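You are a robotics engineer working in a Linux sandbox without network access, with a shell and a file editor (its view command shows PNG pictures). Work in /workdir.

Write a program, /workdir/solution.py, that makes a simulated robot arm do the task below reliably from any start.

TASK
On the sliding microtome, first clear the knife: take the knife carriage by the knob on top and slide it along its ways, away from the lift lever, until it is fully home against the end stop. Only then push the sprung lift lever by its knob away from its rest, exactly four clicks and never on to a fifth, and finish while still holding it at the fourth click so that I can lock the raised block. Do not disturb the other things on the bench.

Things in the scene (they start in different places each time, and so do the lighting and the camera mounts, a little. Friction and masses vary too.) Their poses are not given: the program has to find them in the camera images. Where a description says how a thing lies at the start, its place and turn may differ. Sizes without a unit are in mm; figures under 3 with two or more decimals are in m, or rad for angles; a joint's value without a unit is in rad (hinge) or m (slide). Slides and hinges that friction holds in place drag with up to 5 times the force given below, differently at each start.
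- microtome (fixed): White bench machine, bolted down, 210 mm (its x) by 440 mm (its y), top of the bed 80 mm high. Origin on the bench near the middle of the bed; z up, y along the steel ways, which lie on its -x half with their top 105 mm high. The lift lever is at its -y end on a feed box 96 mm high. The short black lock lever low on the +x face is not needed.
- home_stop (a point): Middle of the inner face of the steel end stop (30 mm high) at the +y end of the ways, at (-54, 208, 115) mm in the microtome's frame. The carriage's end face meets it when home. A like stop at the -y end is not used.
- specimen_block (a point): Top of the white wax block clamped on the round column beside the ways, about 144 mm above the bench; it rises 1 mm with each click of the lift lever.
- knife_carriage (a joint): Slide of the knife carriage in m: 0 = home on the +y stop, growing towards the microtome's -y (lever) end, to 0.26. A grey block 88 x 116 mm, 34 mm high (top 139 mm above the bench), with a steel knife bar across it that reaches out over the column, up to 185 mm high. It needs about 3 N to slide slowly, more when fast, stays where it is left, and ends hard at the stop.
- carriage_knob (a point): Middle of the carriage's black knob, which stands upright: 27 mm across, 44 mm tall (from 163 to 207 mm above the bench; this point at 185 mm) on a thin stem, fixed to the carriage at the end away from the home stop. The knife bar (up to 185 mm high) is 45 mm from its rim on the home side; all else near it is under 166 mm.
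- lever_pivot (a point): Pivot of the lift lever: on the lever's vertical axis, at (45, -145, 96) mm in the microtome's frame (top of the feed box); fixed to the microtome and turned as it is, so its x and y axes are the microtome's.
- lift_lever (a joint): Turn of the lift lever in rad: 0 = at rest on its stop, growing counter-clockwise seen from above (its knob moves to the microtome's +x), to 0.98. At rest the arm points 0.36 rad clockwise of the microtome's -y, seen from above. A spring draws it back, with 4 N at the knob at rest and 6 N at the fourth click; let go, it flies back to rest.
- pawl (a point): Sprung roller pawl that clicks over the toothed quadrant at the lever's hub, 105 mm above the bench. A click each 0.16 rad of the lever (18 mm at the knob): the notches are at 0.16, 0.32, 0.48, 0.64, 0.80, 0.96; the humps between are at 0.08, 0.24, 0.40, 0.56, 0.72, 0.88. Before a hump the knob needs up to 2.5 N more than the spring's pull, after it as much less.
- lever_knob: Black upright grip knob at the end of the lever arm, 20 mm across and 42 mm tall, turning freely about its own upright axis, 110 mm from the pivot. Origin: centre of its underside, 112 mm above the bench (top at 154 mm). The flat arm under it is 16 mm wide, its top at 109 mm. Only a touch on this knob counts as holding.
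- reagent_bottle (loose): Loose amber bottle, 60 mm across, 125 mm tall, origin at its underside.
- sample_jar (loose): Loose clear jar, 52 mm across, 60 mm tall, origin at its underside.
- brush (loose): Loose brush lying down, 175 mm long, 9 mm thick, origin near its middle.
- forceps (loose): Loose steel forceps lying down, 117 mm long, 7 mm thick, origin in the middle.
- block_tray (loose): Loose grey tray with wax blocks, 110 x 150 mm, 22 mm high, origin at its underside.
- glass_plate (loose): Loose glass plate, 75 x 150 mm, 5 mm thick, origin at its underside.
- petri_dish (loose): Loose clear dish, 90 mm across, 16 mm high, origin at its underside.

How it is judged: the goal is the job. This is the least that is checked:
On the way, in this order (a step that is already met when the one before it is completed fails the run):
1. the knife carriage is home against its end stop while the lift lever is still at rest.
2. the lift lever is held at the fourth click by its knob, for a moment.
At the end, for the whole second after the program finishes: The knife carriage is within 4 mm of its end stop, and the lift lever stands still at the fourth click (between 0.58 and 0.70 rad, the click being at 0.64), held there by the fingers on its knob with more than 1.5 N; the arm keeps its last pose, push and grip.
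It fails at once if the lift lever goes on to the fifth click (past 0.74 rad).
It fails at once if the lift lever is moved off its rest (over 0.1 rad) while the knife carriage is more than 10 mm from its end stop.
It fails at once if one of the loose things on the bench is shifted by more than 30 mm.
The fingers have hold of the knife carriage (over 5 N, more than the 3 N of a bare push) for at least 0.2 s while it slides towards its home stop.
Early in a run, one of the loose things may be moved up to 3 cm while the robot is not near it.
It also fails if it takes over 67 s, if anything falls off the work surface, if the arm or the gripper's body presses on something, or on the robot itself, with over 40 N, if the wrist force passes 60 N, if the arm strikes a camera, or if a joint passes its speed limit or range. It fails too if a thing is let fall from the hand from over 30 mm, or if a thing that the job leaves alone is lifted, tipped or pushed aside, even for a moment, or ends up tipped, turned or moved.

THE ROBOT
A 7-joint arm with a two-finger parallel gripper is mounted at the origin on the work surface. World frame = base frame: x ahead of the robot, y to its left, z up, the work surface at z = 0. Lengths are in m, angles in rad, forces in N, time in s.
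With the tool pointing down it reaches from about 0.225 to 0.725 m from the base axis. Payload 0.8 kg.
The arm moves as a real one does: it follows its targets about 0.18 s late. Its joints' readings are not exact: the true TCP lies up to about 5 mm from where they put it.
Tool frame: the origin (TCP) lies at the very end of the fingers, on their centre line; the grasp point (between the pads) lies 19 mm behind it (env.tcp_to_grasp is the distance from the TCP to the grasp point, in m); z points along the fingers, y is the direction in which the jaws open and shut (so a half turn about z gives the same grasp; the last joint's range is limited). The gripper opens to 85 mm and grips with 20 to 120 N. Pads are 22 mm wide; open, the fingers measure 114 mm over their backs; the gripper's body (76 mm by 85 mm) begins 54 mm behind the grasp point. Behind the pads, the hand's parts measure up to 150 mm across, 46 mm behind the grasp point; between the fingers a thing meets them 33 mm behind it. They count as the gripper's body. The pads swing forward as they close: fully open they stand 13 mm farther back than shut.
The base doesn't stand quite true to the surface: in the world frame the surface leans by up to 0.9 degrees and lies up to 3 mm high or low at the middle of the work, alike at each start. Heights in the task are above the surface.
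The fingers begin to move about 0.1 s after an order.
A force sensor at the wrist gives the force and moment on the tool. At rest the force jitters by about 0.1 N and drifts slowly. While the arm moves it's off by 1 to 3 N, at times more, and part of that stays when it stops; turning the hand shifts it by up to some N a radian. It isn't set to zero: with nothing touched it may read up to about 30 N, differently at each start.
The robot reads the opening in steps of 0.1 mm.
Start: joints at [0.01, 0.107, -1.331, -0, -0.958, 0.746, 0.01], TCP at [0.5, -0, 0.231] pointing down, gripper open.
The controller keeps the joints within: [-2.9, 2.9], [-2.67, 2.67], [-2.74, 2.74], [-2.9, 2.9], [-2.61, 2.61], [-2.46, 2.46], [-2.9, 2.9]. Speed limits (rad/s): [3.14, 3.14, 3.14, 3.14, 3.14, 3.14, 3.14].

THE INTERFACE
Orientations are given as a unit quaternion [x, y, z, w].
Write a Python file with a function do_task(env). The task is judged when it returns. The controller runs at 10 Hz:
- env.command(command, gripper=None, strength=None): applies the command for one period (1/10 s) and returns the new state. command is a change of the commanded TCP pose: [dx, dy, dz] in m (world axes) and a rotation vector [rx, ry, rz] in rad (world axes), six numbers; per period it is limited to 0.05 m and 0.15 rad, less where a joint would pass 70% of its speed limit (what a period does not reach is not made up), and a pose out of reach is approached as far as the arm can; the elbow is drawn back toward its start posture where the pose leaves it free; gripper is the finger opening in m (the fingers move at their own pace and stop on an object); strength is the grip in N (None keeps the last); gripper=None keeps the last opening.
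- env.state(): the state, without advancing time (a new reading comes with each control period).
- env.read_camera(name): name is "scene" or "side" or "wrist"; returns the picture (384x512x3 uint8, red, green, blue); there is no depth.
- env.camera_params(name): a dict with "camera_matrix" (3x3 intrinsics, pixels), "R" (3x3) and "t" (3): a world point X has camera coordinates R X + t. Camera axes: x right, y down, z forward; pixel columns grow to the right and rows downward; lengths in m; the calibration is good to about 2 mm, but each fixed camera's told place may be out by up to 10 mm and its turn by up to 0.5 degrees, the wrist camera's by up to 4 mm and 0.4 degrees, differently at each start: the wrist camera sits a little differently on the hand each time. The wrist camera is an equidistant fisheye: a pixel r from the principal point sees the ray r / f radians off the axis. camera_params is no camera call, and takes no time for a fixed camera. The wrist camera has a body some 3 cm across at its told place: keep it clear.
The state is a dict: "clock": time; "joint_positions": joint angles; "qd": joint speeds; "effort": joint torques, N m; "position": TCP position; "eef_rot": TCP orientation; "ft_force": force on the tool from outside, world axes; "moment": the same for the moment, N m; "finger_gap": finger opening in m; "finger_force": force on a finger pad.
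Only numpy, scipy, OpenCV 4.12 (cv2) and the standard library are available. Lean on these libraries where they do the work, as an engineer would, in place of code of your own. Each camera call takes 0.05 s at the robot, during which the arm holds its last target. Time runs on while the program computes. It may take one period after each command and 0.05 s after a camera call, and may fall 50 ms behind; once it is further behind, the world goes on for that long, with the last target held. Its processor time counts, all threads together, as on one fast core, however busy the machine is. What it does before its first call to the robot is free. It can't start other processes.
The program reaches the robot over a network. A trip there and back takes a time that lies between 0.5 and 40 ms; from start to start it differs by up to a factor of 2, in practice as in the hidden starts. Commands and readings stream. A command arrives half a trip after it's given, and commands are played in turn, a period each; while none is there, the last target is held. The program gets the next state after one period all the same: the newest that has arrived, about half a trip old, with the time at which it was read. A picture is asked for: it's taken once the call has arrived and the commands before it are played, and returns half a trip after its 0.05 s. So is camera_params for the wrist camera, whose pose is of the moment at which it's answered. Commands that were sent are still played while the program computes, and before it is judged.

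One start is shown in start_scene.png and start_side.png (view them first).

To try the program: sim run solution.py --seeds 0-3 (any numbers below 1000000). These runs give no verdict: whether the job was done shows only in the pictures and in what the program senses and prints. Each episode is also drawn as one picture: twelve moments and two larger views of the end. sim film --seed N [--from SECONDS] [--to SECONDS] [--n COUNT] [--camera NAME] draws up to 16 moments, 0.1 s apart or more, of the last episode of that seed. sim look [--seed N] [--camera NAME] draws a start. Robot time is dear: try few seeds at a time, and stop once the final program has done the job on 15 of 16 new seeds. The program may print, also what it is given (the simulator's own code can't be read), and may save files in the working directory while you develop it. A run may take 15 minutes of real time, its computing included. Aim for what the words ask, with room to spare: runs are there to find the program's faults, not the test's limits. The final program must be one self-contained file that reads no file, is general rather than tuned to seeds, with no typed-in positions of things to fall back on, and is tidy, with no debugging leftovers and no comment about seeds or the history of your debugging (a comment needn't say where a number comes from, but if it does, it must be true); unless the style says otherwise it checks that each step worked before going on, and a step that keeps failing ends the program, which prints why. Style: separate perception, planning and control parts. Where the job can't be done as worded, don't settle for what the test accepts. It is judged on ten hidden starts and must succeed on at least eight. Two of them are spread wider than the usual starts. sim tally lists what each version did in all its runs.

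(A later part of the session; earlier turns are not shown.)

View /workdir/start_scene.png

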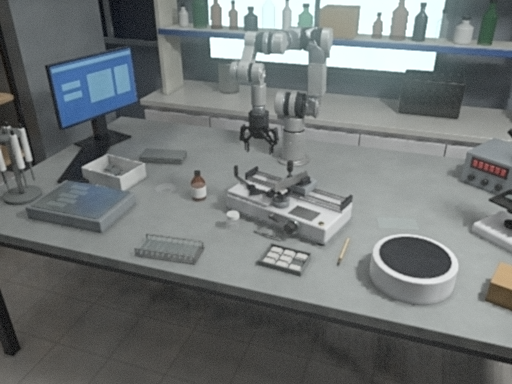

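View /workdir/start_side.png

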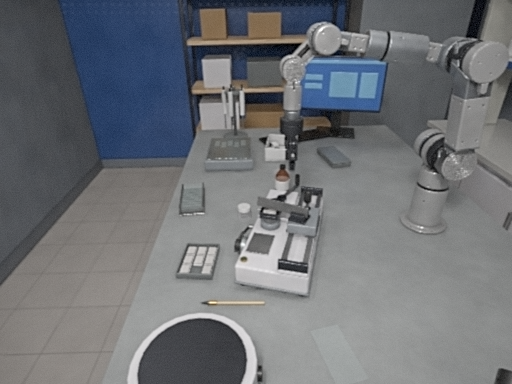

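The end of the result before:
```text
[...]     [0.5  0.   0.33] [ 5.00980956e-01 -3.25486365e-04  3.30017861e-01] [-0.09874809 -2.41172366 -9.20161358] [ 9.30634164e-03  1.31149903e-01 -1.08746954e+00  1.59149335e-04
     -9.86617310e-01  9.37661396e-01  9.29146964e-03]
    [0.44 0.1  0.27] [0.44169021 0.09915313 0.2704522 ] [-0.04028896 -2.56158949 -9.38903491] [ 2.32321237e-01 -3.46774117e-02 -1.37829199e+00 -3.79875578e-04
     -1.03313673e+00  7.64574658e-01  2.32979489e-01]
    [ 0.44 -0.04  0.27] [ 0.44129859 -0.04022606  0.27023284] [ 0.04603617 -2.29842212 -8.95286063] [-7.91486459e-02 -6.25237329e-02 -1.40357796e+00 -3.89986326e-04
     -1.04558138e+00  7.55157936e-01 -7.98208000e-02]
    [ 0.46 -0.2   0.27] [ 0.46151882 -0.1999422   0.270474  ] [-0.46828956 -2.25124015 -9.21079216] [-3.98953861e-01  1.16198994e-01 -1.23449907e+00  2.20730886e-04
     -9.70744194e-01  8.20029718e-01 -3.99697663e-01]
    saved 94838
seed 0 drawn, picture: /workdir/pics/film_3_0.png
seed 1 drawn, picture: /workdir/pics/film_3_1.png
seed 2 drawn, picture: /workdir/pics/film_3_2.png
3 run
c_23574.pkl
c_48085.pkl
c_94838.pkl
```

```bash
cd /workdir; mv data/c_48085.pkl data/s0.pkl; mv data/c_23574.pkl data/s1.pkl; mv data/c_94838.pkl data/s2.pkl; python3 -c "
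import cv2,numpy as np,pickle
for s in range(3):
  d=pickle.load(open(f'data/s{s}.pkl','rb'))
  I=[cv2.resize(o['img'][...,::-1],None,fx=2,fy=2,interpolation=cv2.INTER_CUBIC) for o in d[3:]]
  cv2.imwrite(f'm{s}.png',np.vstack([np.hstack(I[:2]),np.hstack(I[2:])]))"
```

View /workdir/m1.png

View /workdir/m0.png

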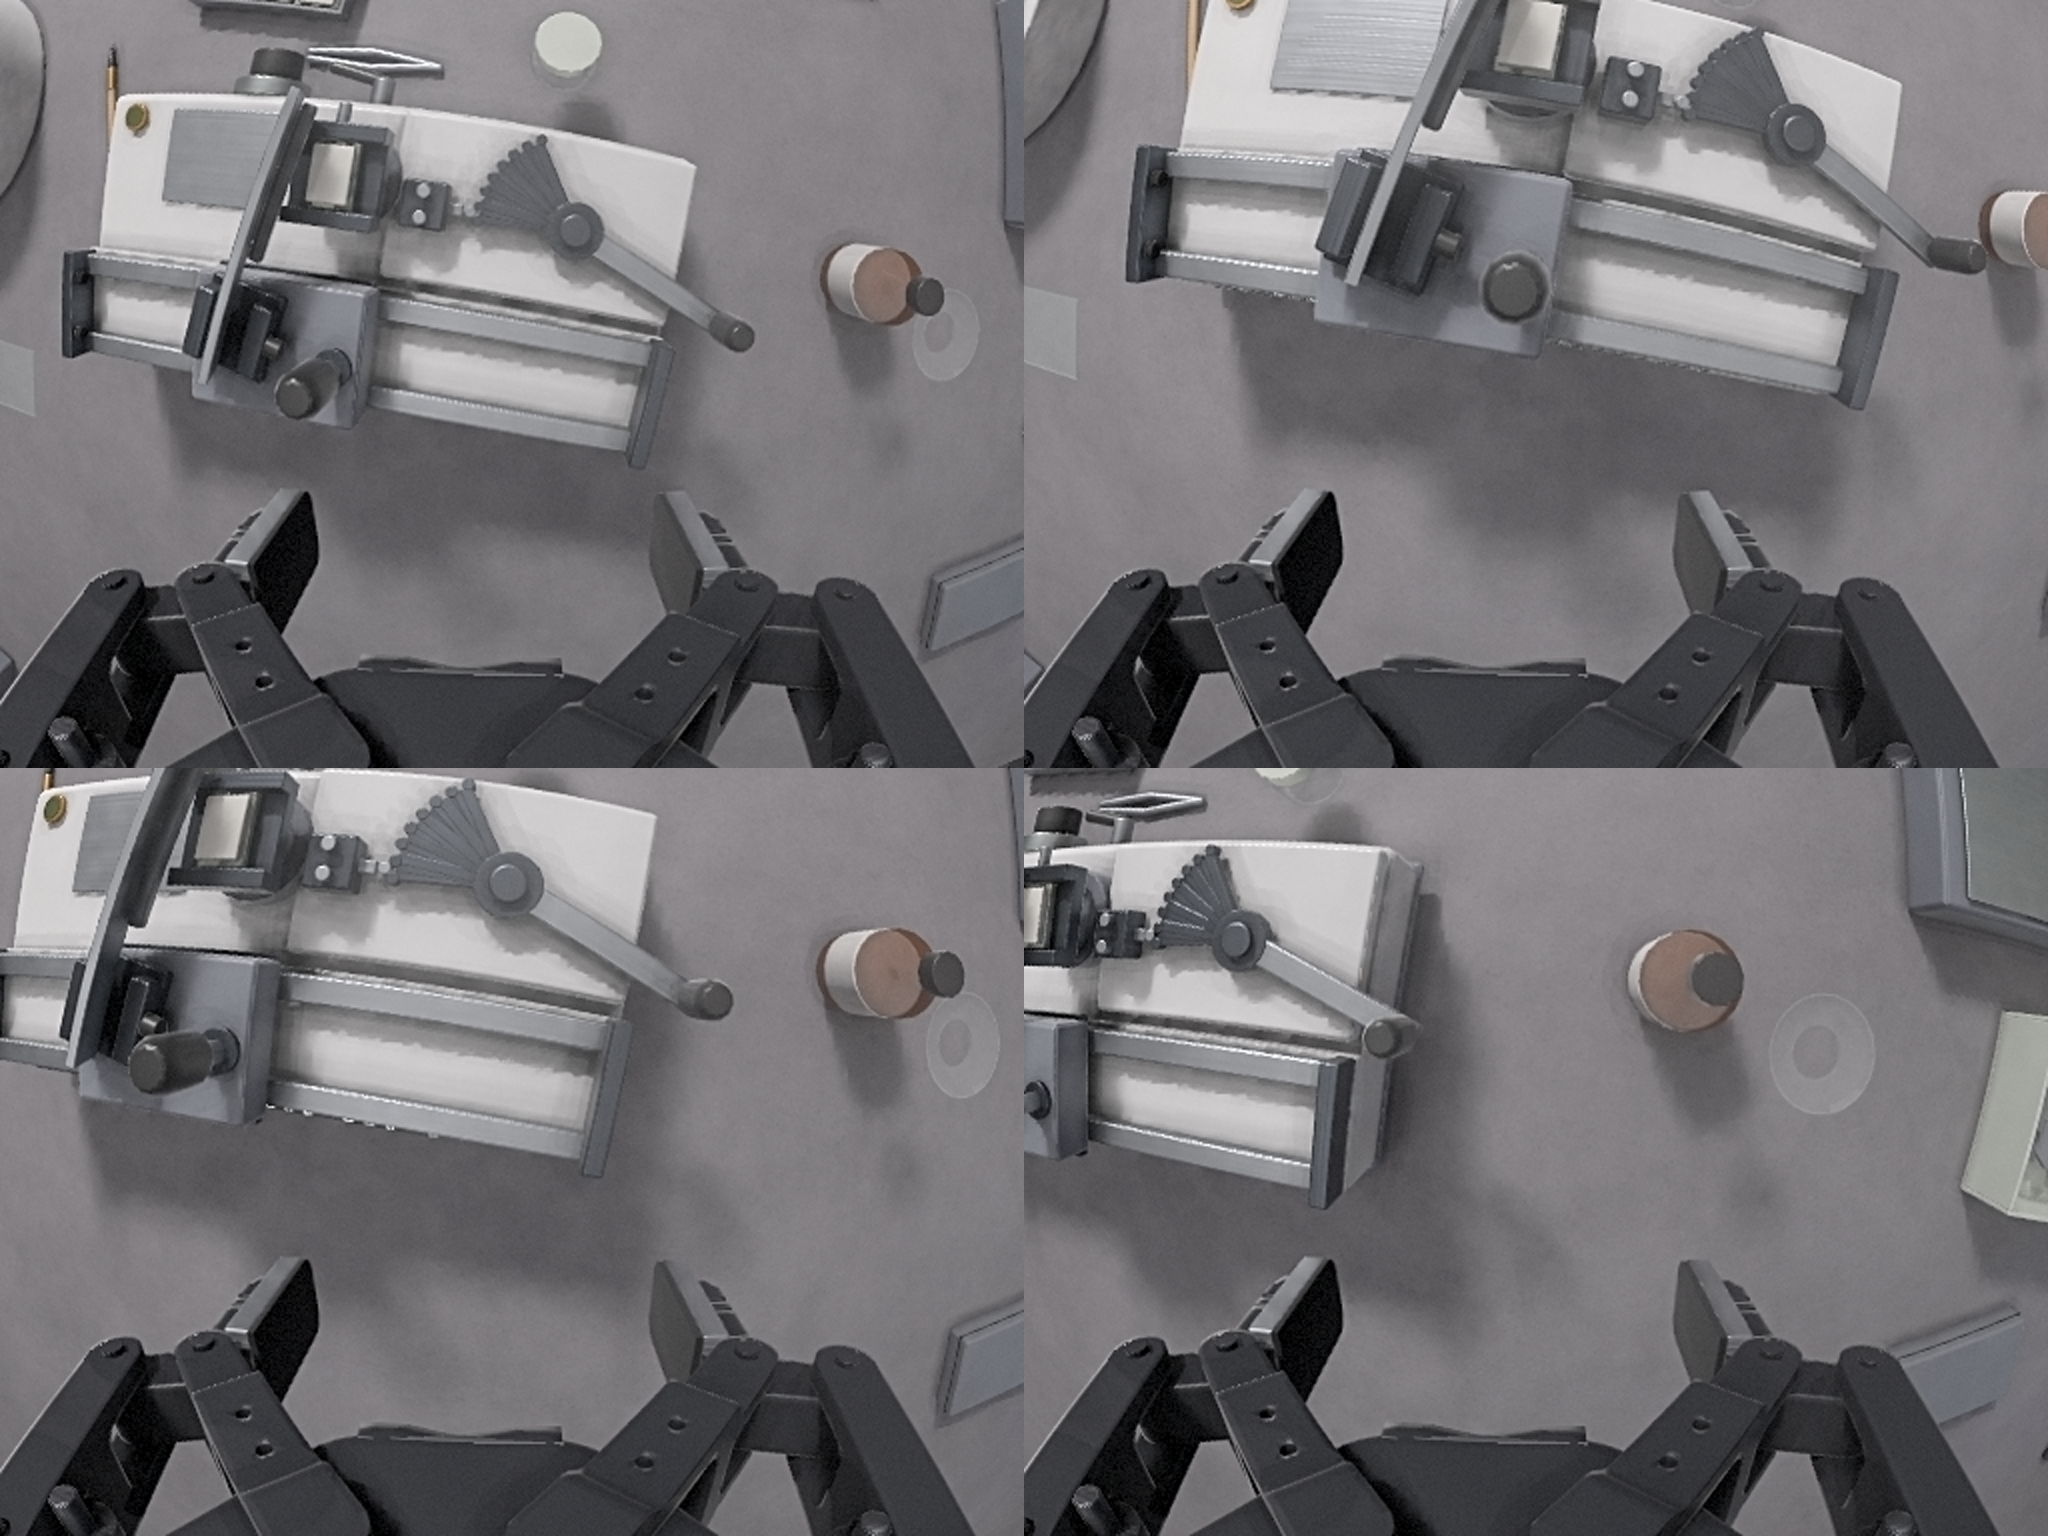

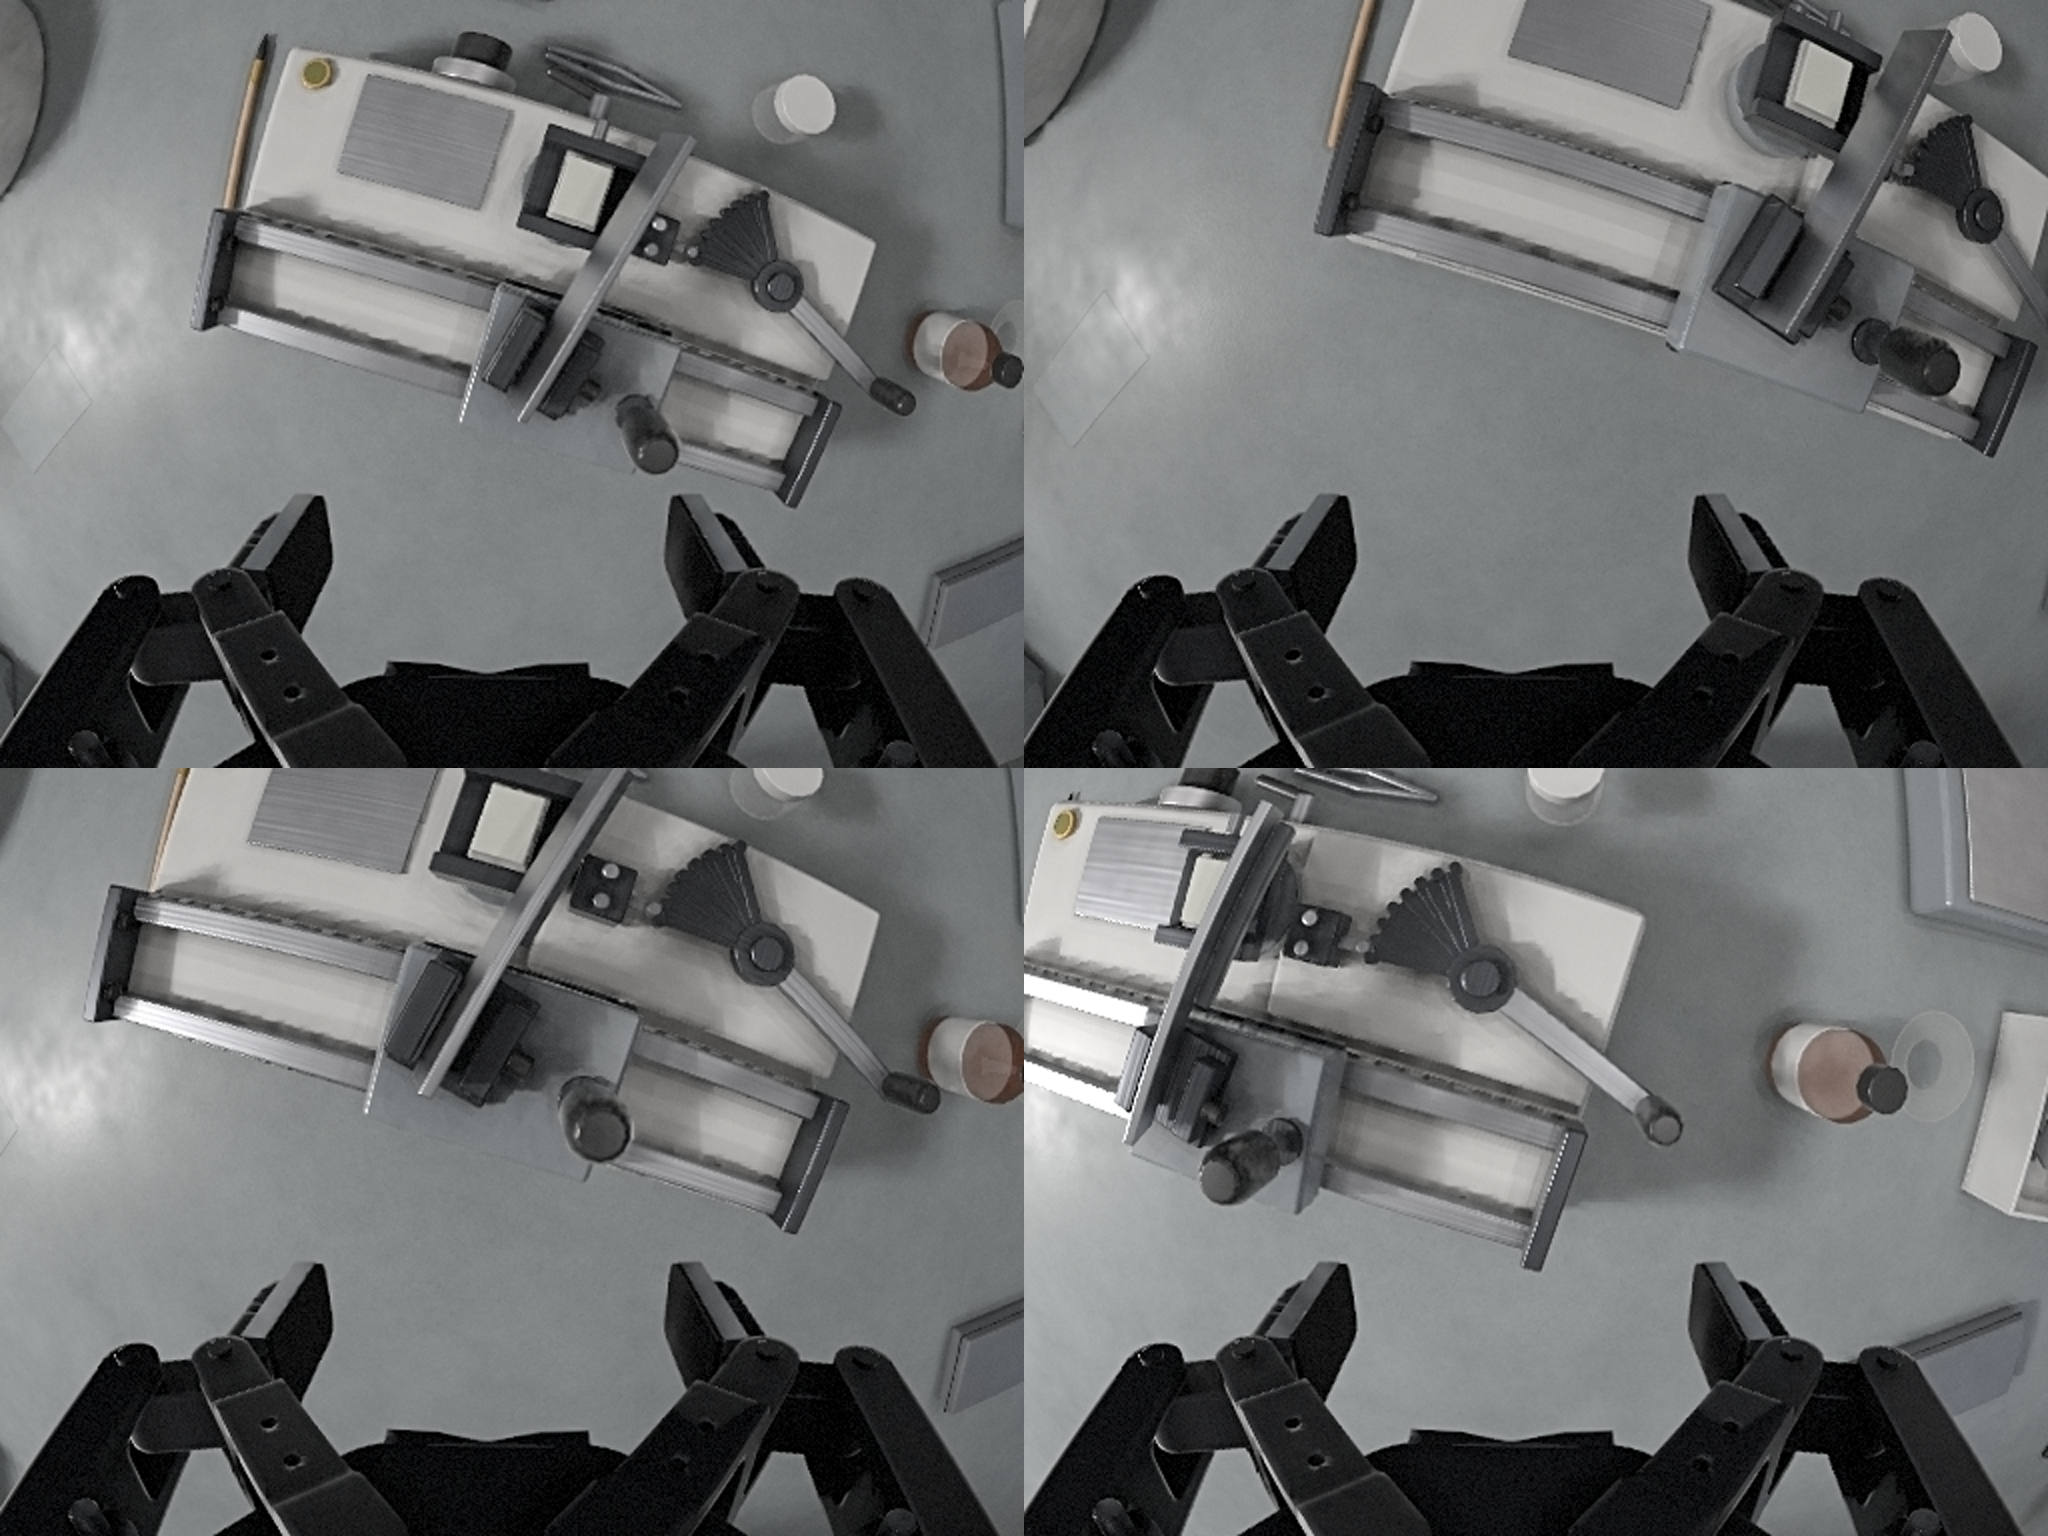

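```bash
cd /workdir; cat > tri.py <<'E'
import numpy as np,pickle,cv2
np.set_printoptions(precision=1,suppress=True)
def ray(c,uv):
    K=c['camera_matrix'];d=(np.array(uv)-K[:2,2])/K[0,0];th=np.linalg.norm(d)
    return -c['R'].T@c['t'], c['R'].T@np.r_[d/th*np.sin(th),np.cos(th)]
def proj(c,X):
    P=X@c['R'].T+c['t'];r=np.hypot(P[...,0],P[...,1]);K=c['camera_matrix']
    return P[...,:2]*(np.arctan2(r,P[...,2])/r*K[0,0])[...,None]+K[:2,2]
def tri(d,pts):
    A=0;b=0;O=[]
    for u,v in pts:
        c=d[3+(u//1024)+2*(v//768)]['cam'];uv=((u%1024+.5)/2-.5,(v%768+.5)/2-.5);o,r=ray(c,uv);M=np.eye(3)-np.outer(r,r);A=A+M;b=b+M@o;O.append((c,uv))
    X=np.linalg.solve(A,b);return X,max(np.linalg.norm(proj(c,X)-uv) for c,uv in O)
P={1:dict(hub=[(575,229),(1797,129),(508,884),(1237,941)],fb=[(694,163),(1902,82),(657,816),(1392,850)],
 lk=[(738,336),(1970,257),(714,1000),(1380,1038)],ck=[(295,398),(1517,288),(151,1069)],
 stopA=[(644,467),(1863,408),(600,1177),(1326,1207)],stopB=[(674,345),(1899,272),(631,1020),(1340,1062)],
 homeA=[(62,356),(1126,281)],homeB=[(66,252),(1137,146)],brass=[(135,117),(53,808)],wax=[(333,174),(224,828)],screw=[(423,190),(1636,69),(325,843),(1107,922)],bottle=[(927,297),(944,974),(1718,979)]),
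0:dict(hub=[(779,286),(1983,215),(765,952),(1481,977)],fb=[(877,240),(880,912),(1645,915)],
 lk=[(904,403),(926,1099),(1665,1129)],ck=[(657,453),(1940,372),(601,1137),(1220,1184)],
 stopA=[(795,506),(1993,456),(795,1232),(1539,1271)],stopB=[(842,404),(2037,343),(850,1101),(1587,1132)],
 homeA=[(191,327),(1314,232),(84,1020)],homeB=[(215,209),(1357,83),(111,885)],brass=[(316,73),(1065,823)],wax=[(581,189),(1821,80),(507,824)],
 bed=[(290,47),(1056,803)],pl1=[(484,209),(1680,107),(405,873)],pl2=[(337,174),(1508,55),(248,842),(1075,913)],bottle=[(1010,371),(1884,1090)])}
for s in P:
    d=pickle.load(open(f'data/s{s}.pkl','rb'));T={k:tri(d,v) for k,v in P[s].items()}
    y=T['homeA'][0]+T['homeB'][0]-T['stopA'][0]-T['stopB'][0];a=np.arctan2(-y[0],y[1])
    R=np.array([[np.cos(a),-np.sin(a),0],[np.sin(a),np.cos(a),0],[0,0,1]]);o=T['hub'][0]-R@[.045,-.145,0];o[2]=0
    print(s,a,o*1e3)
    for k,(X,e) in T.items():print(k,R.T@(X-o)*1e3,round(e,1))
    ims=[]
    for v,z in((3,.08),(5,.1)):
        xs,ys=np.meshgrid(np.arange(130,-130,-1/3),np.arange(250,-290,-1/3),indexing='ij')
        uv=proj(d[v]['cam'],np.stack([xs/1e3,ys/1e3,0*xs+z],-1)@R.T+o).astype('f4')
        im=cv2.remap(d[v]['img'][...,::-1],uv[...,0],uv[...,1],cv2.INTER_CUBIC)
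        for x in range(-120,121,20):cv2.putText(im,'-%d'%x if 0 else '_%d'%x,(0,(130-x)*3),0,.4,(0,255,255))
        for yy in range(-280,241,20):cv2.putText(im,'|%d'%yy,((250-yy)*3-1,12),0,.4,(0,255,255))
        ims.append(im)
    cv2.imwrite(f'r{s}.png',np.vstack(ims))
E
python3 tri.py
```

View /workdir/r0.png

View /workdir/r1.png

```text
1 -0.17454438844631615 [547.  109.7   0. ]
hub [  45.  -145.   113.1] 1.1
fb [ 104.3 -217.9   91. ] 1.8
lk [   5.6 -245.8  152.3] 2.0
ck [-56.4 -16.6 204.5] 1.2
stopA [ -92.8 -217.5  125.8] 1.8
stopB [ -12.5 -217.8  123.7] 2.0
homeA [-92.1 215.3 121. ] 0.9
homeB [-13.3 219.1 114.1] 0.3
brass [ 90.5 188.9  78.9] 0.4
wax [ 55.   -1.7 140. ] 0.1
screw [ 52.6 -52.7 121.8] 1.4
bottle [  60.8 -397.   125.8] 1.5
0 -0.29832474662176894 [535.9 -23.5   0. ]
hub [  45.  -145.   114.1] 1.8
fb [ 103.5 -215.1  100.4] 0.7
lk [   5.9 -247.5  153.7] 1.1
ck [-57.  -71.3 207.6] 1.1
stopA [ -92.7 -217.5  127. ] 0.9
stopB [ -12.4 -217.9  126.5] 1.4
homeA [-92.5 215.9 121.3] 0.8
homeB [-12.5 215.5 119.6] 1.1
brass [ 91.6 187.1  82.6] 0.7
wax [ 55.6  -1.1 143.2] 0.3
bed [108.5 217.6  71.1] 0.5
pl1 [29.2 50.3 81.7] 0.5
pl2 [ 28.  150.2  84. ] 1.5
bottle [  61.  -364.   133.4] 0.8
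```

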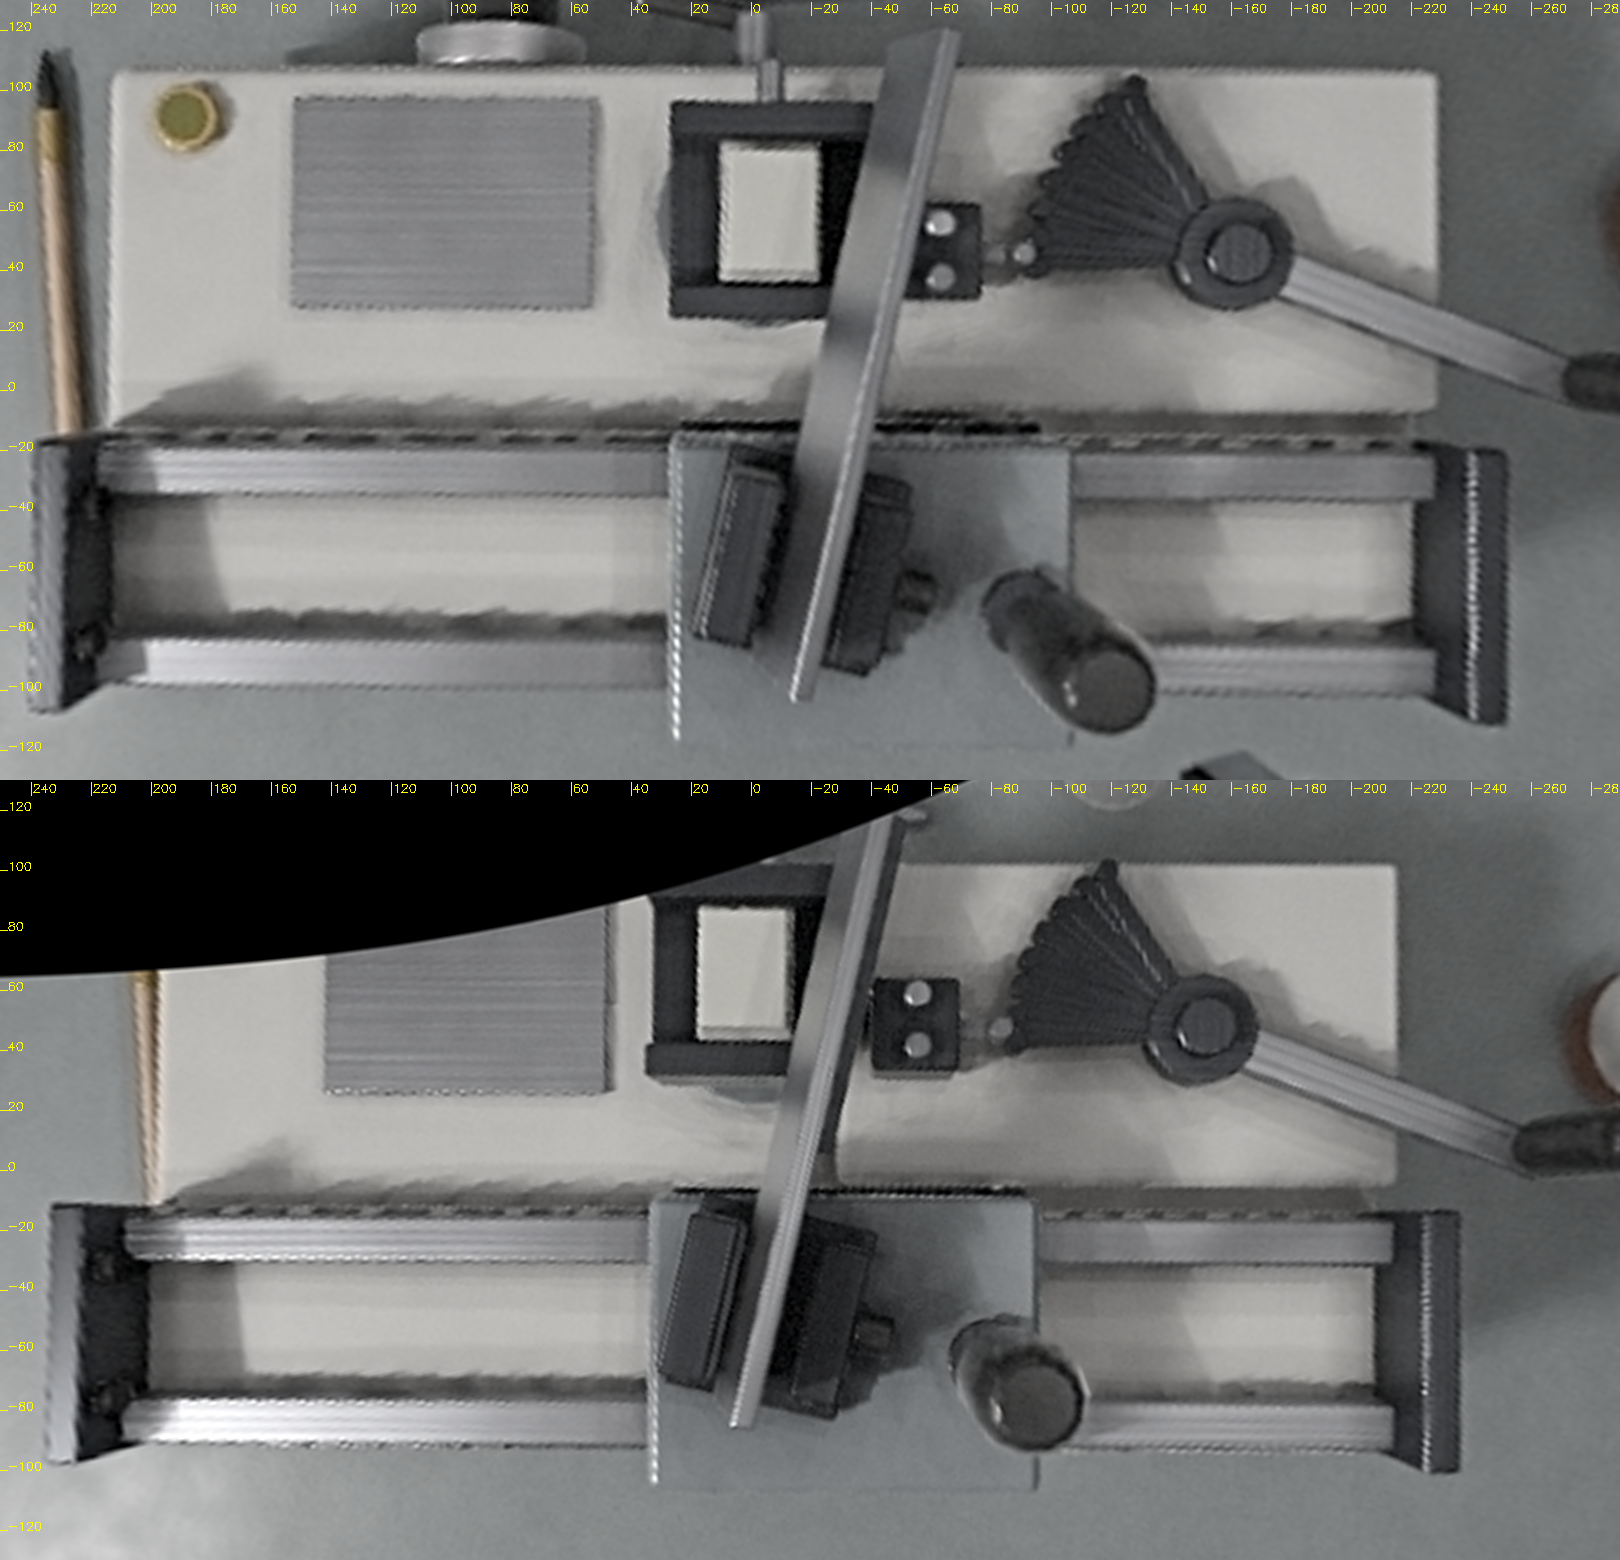

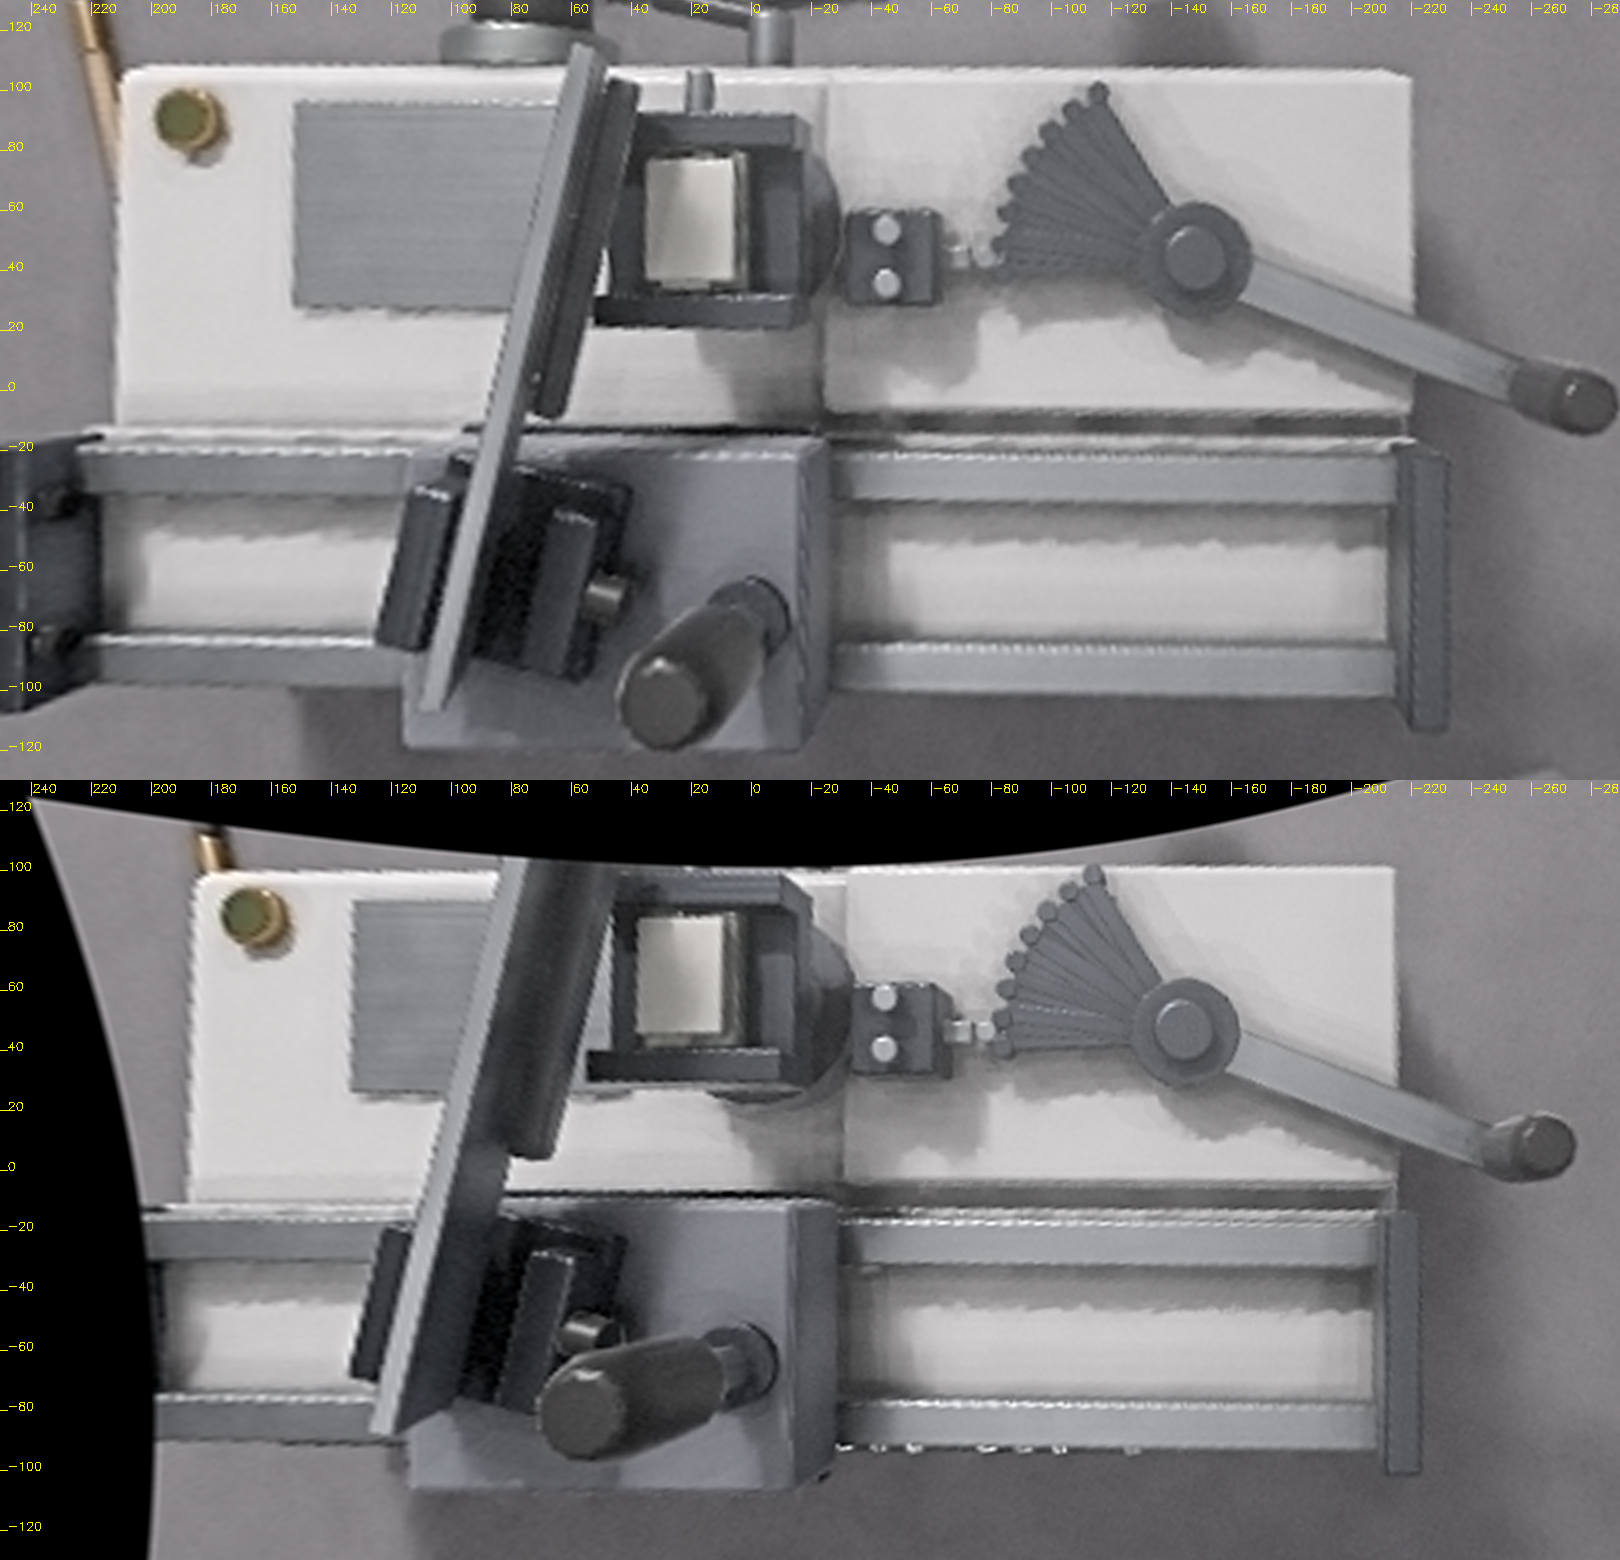

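```bash
cd /workdir; python3 -c "
import cv2,numpy as np,pickle
D=[pickle.load(open(f'data/s{s}.pkl','rb')) for s in range(3)]
def c(s,v,x,y): return cv2.resize(D[s][v]['img'][y:y+120,x:x+150,::-1],None,fx=5,fy=5,interpolation=cv2.INTER_CUBIC)
cv2.imwrite('m.png',np.vstack([np.hstack([c(1,0,30,140),c(2,0,200,160)]),np.hstack([c(1,0,300,100),c(2,5,250,20)])]))"
```

View /workdir/m.png

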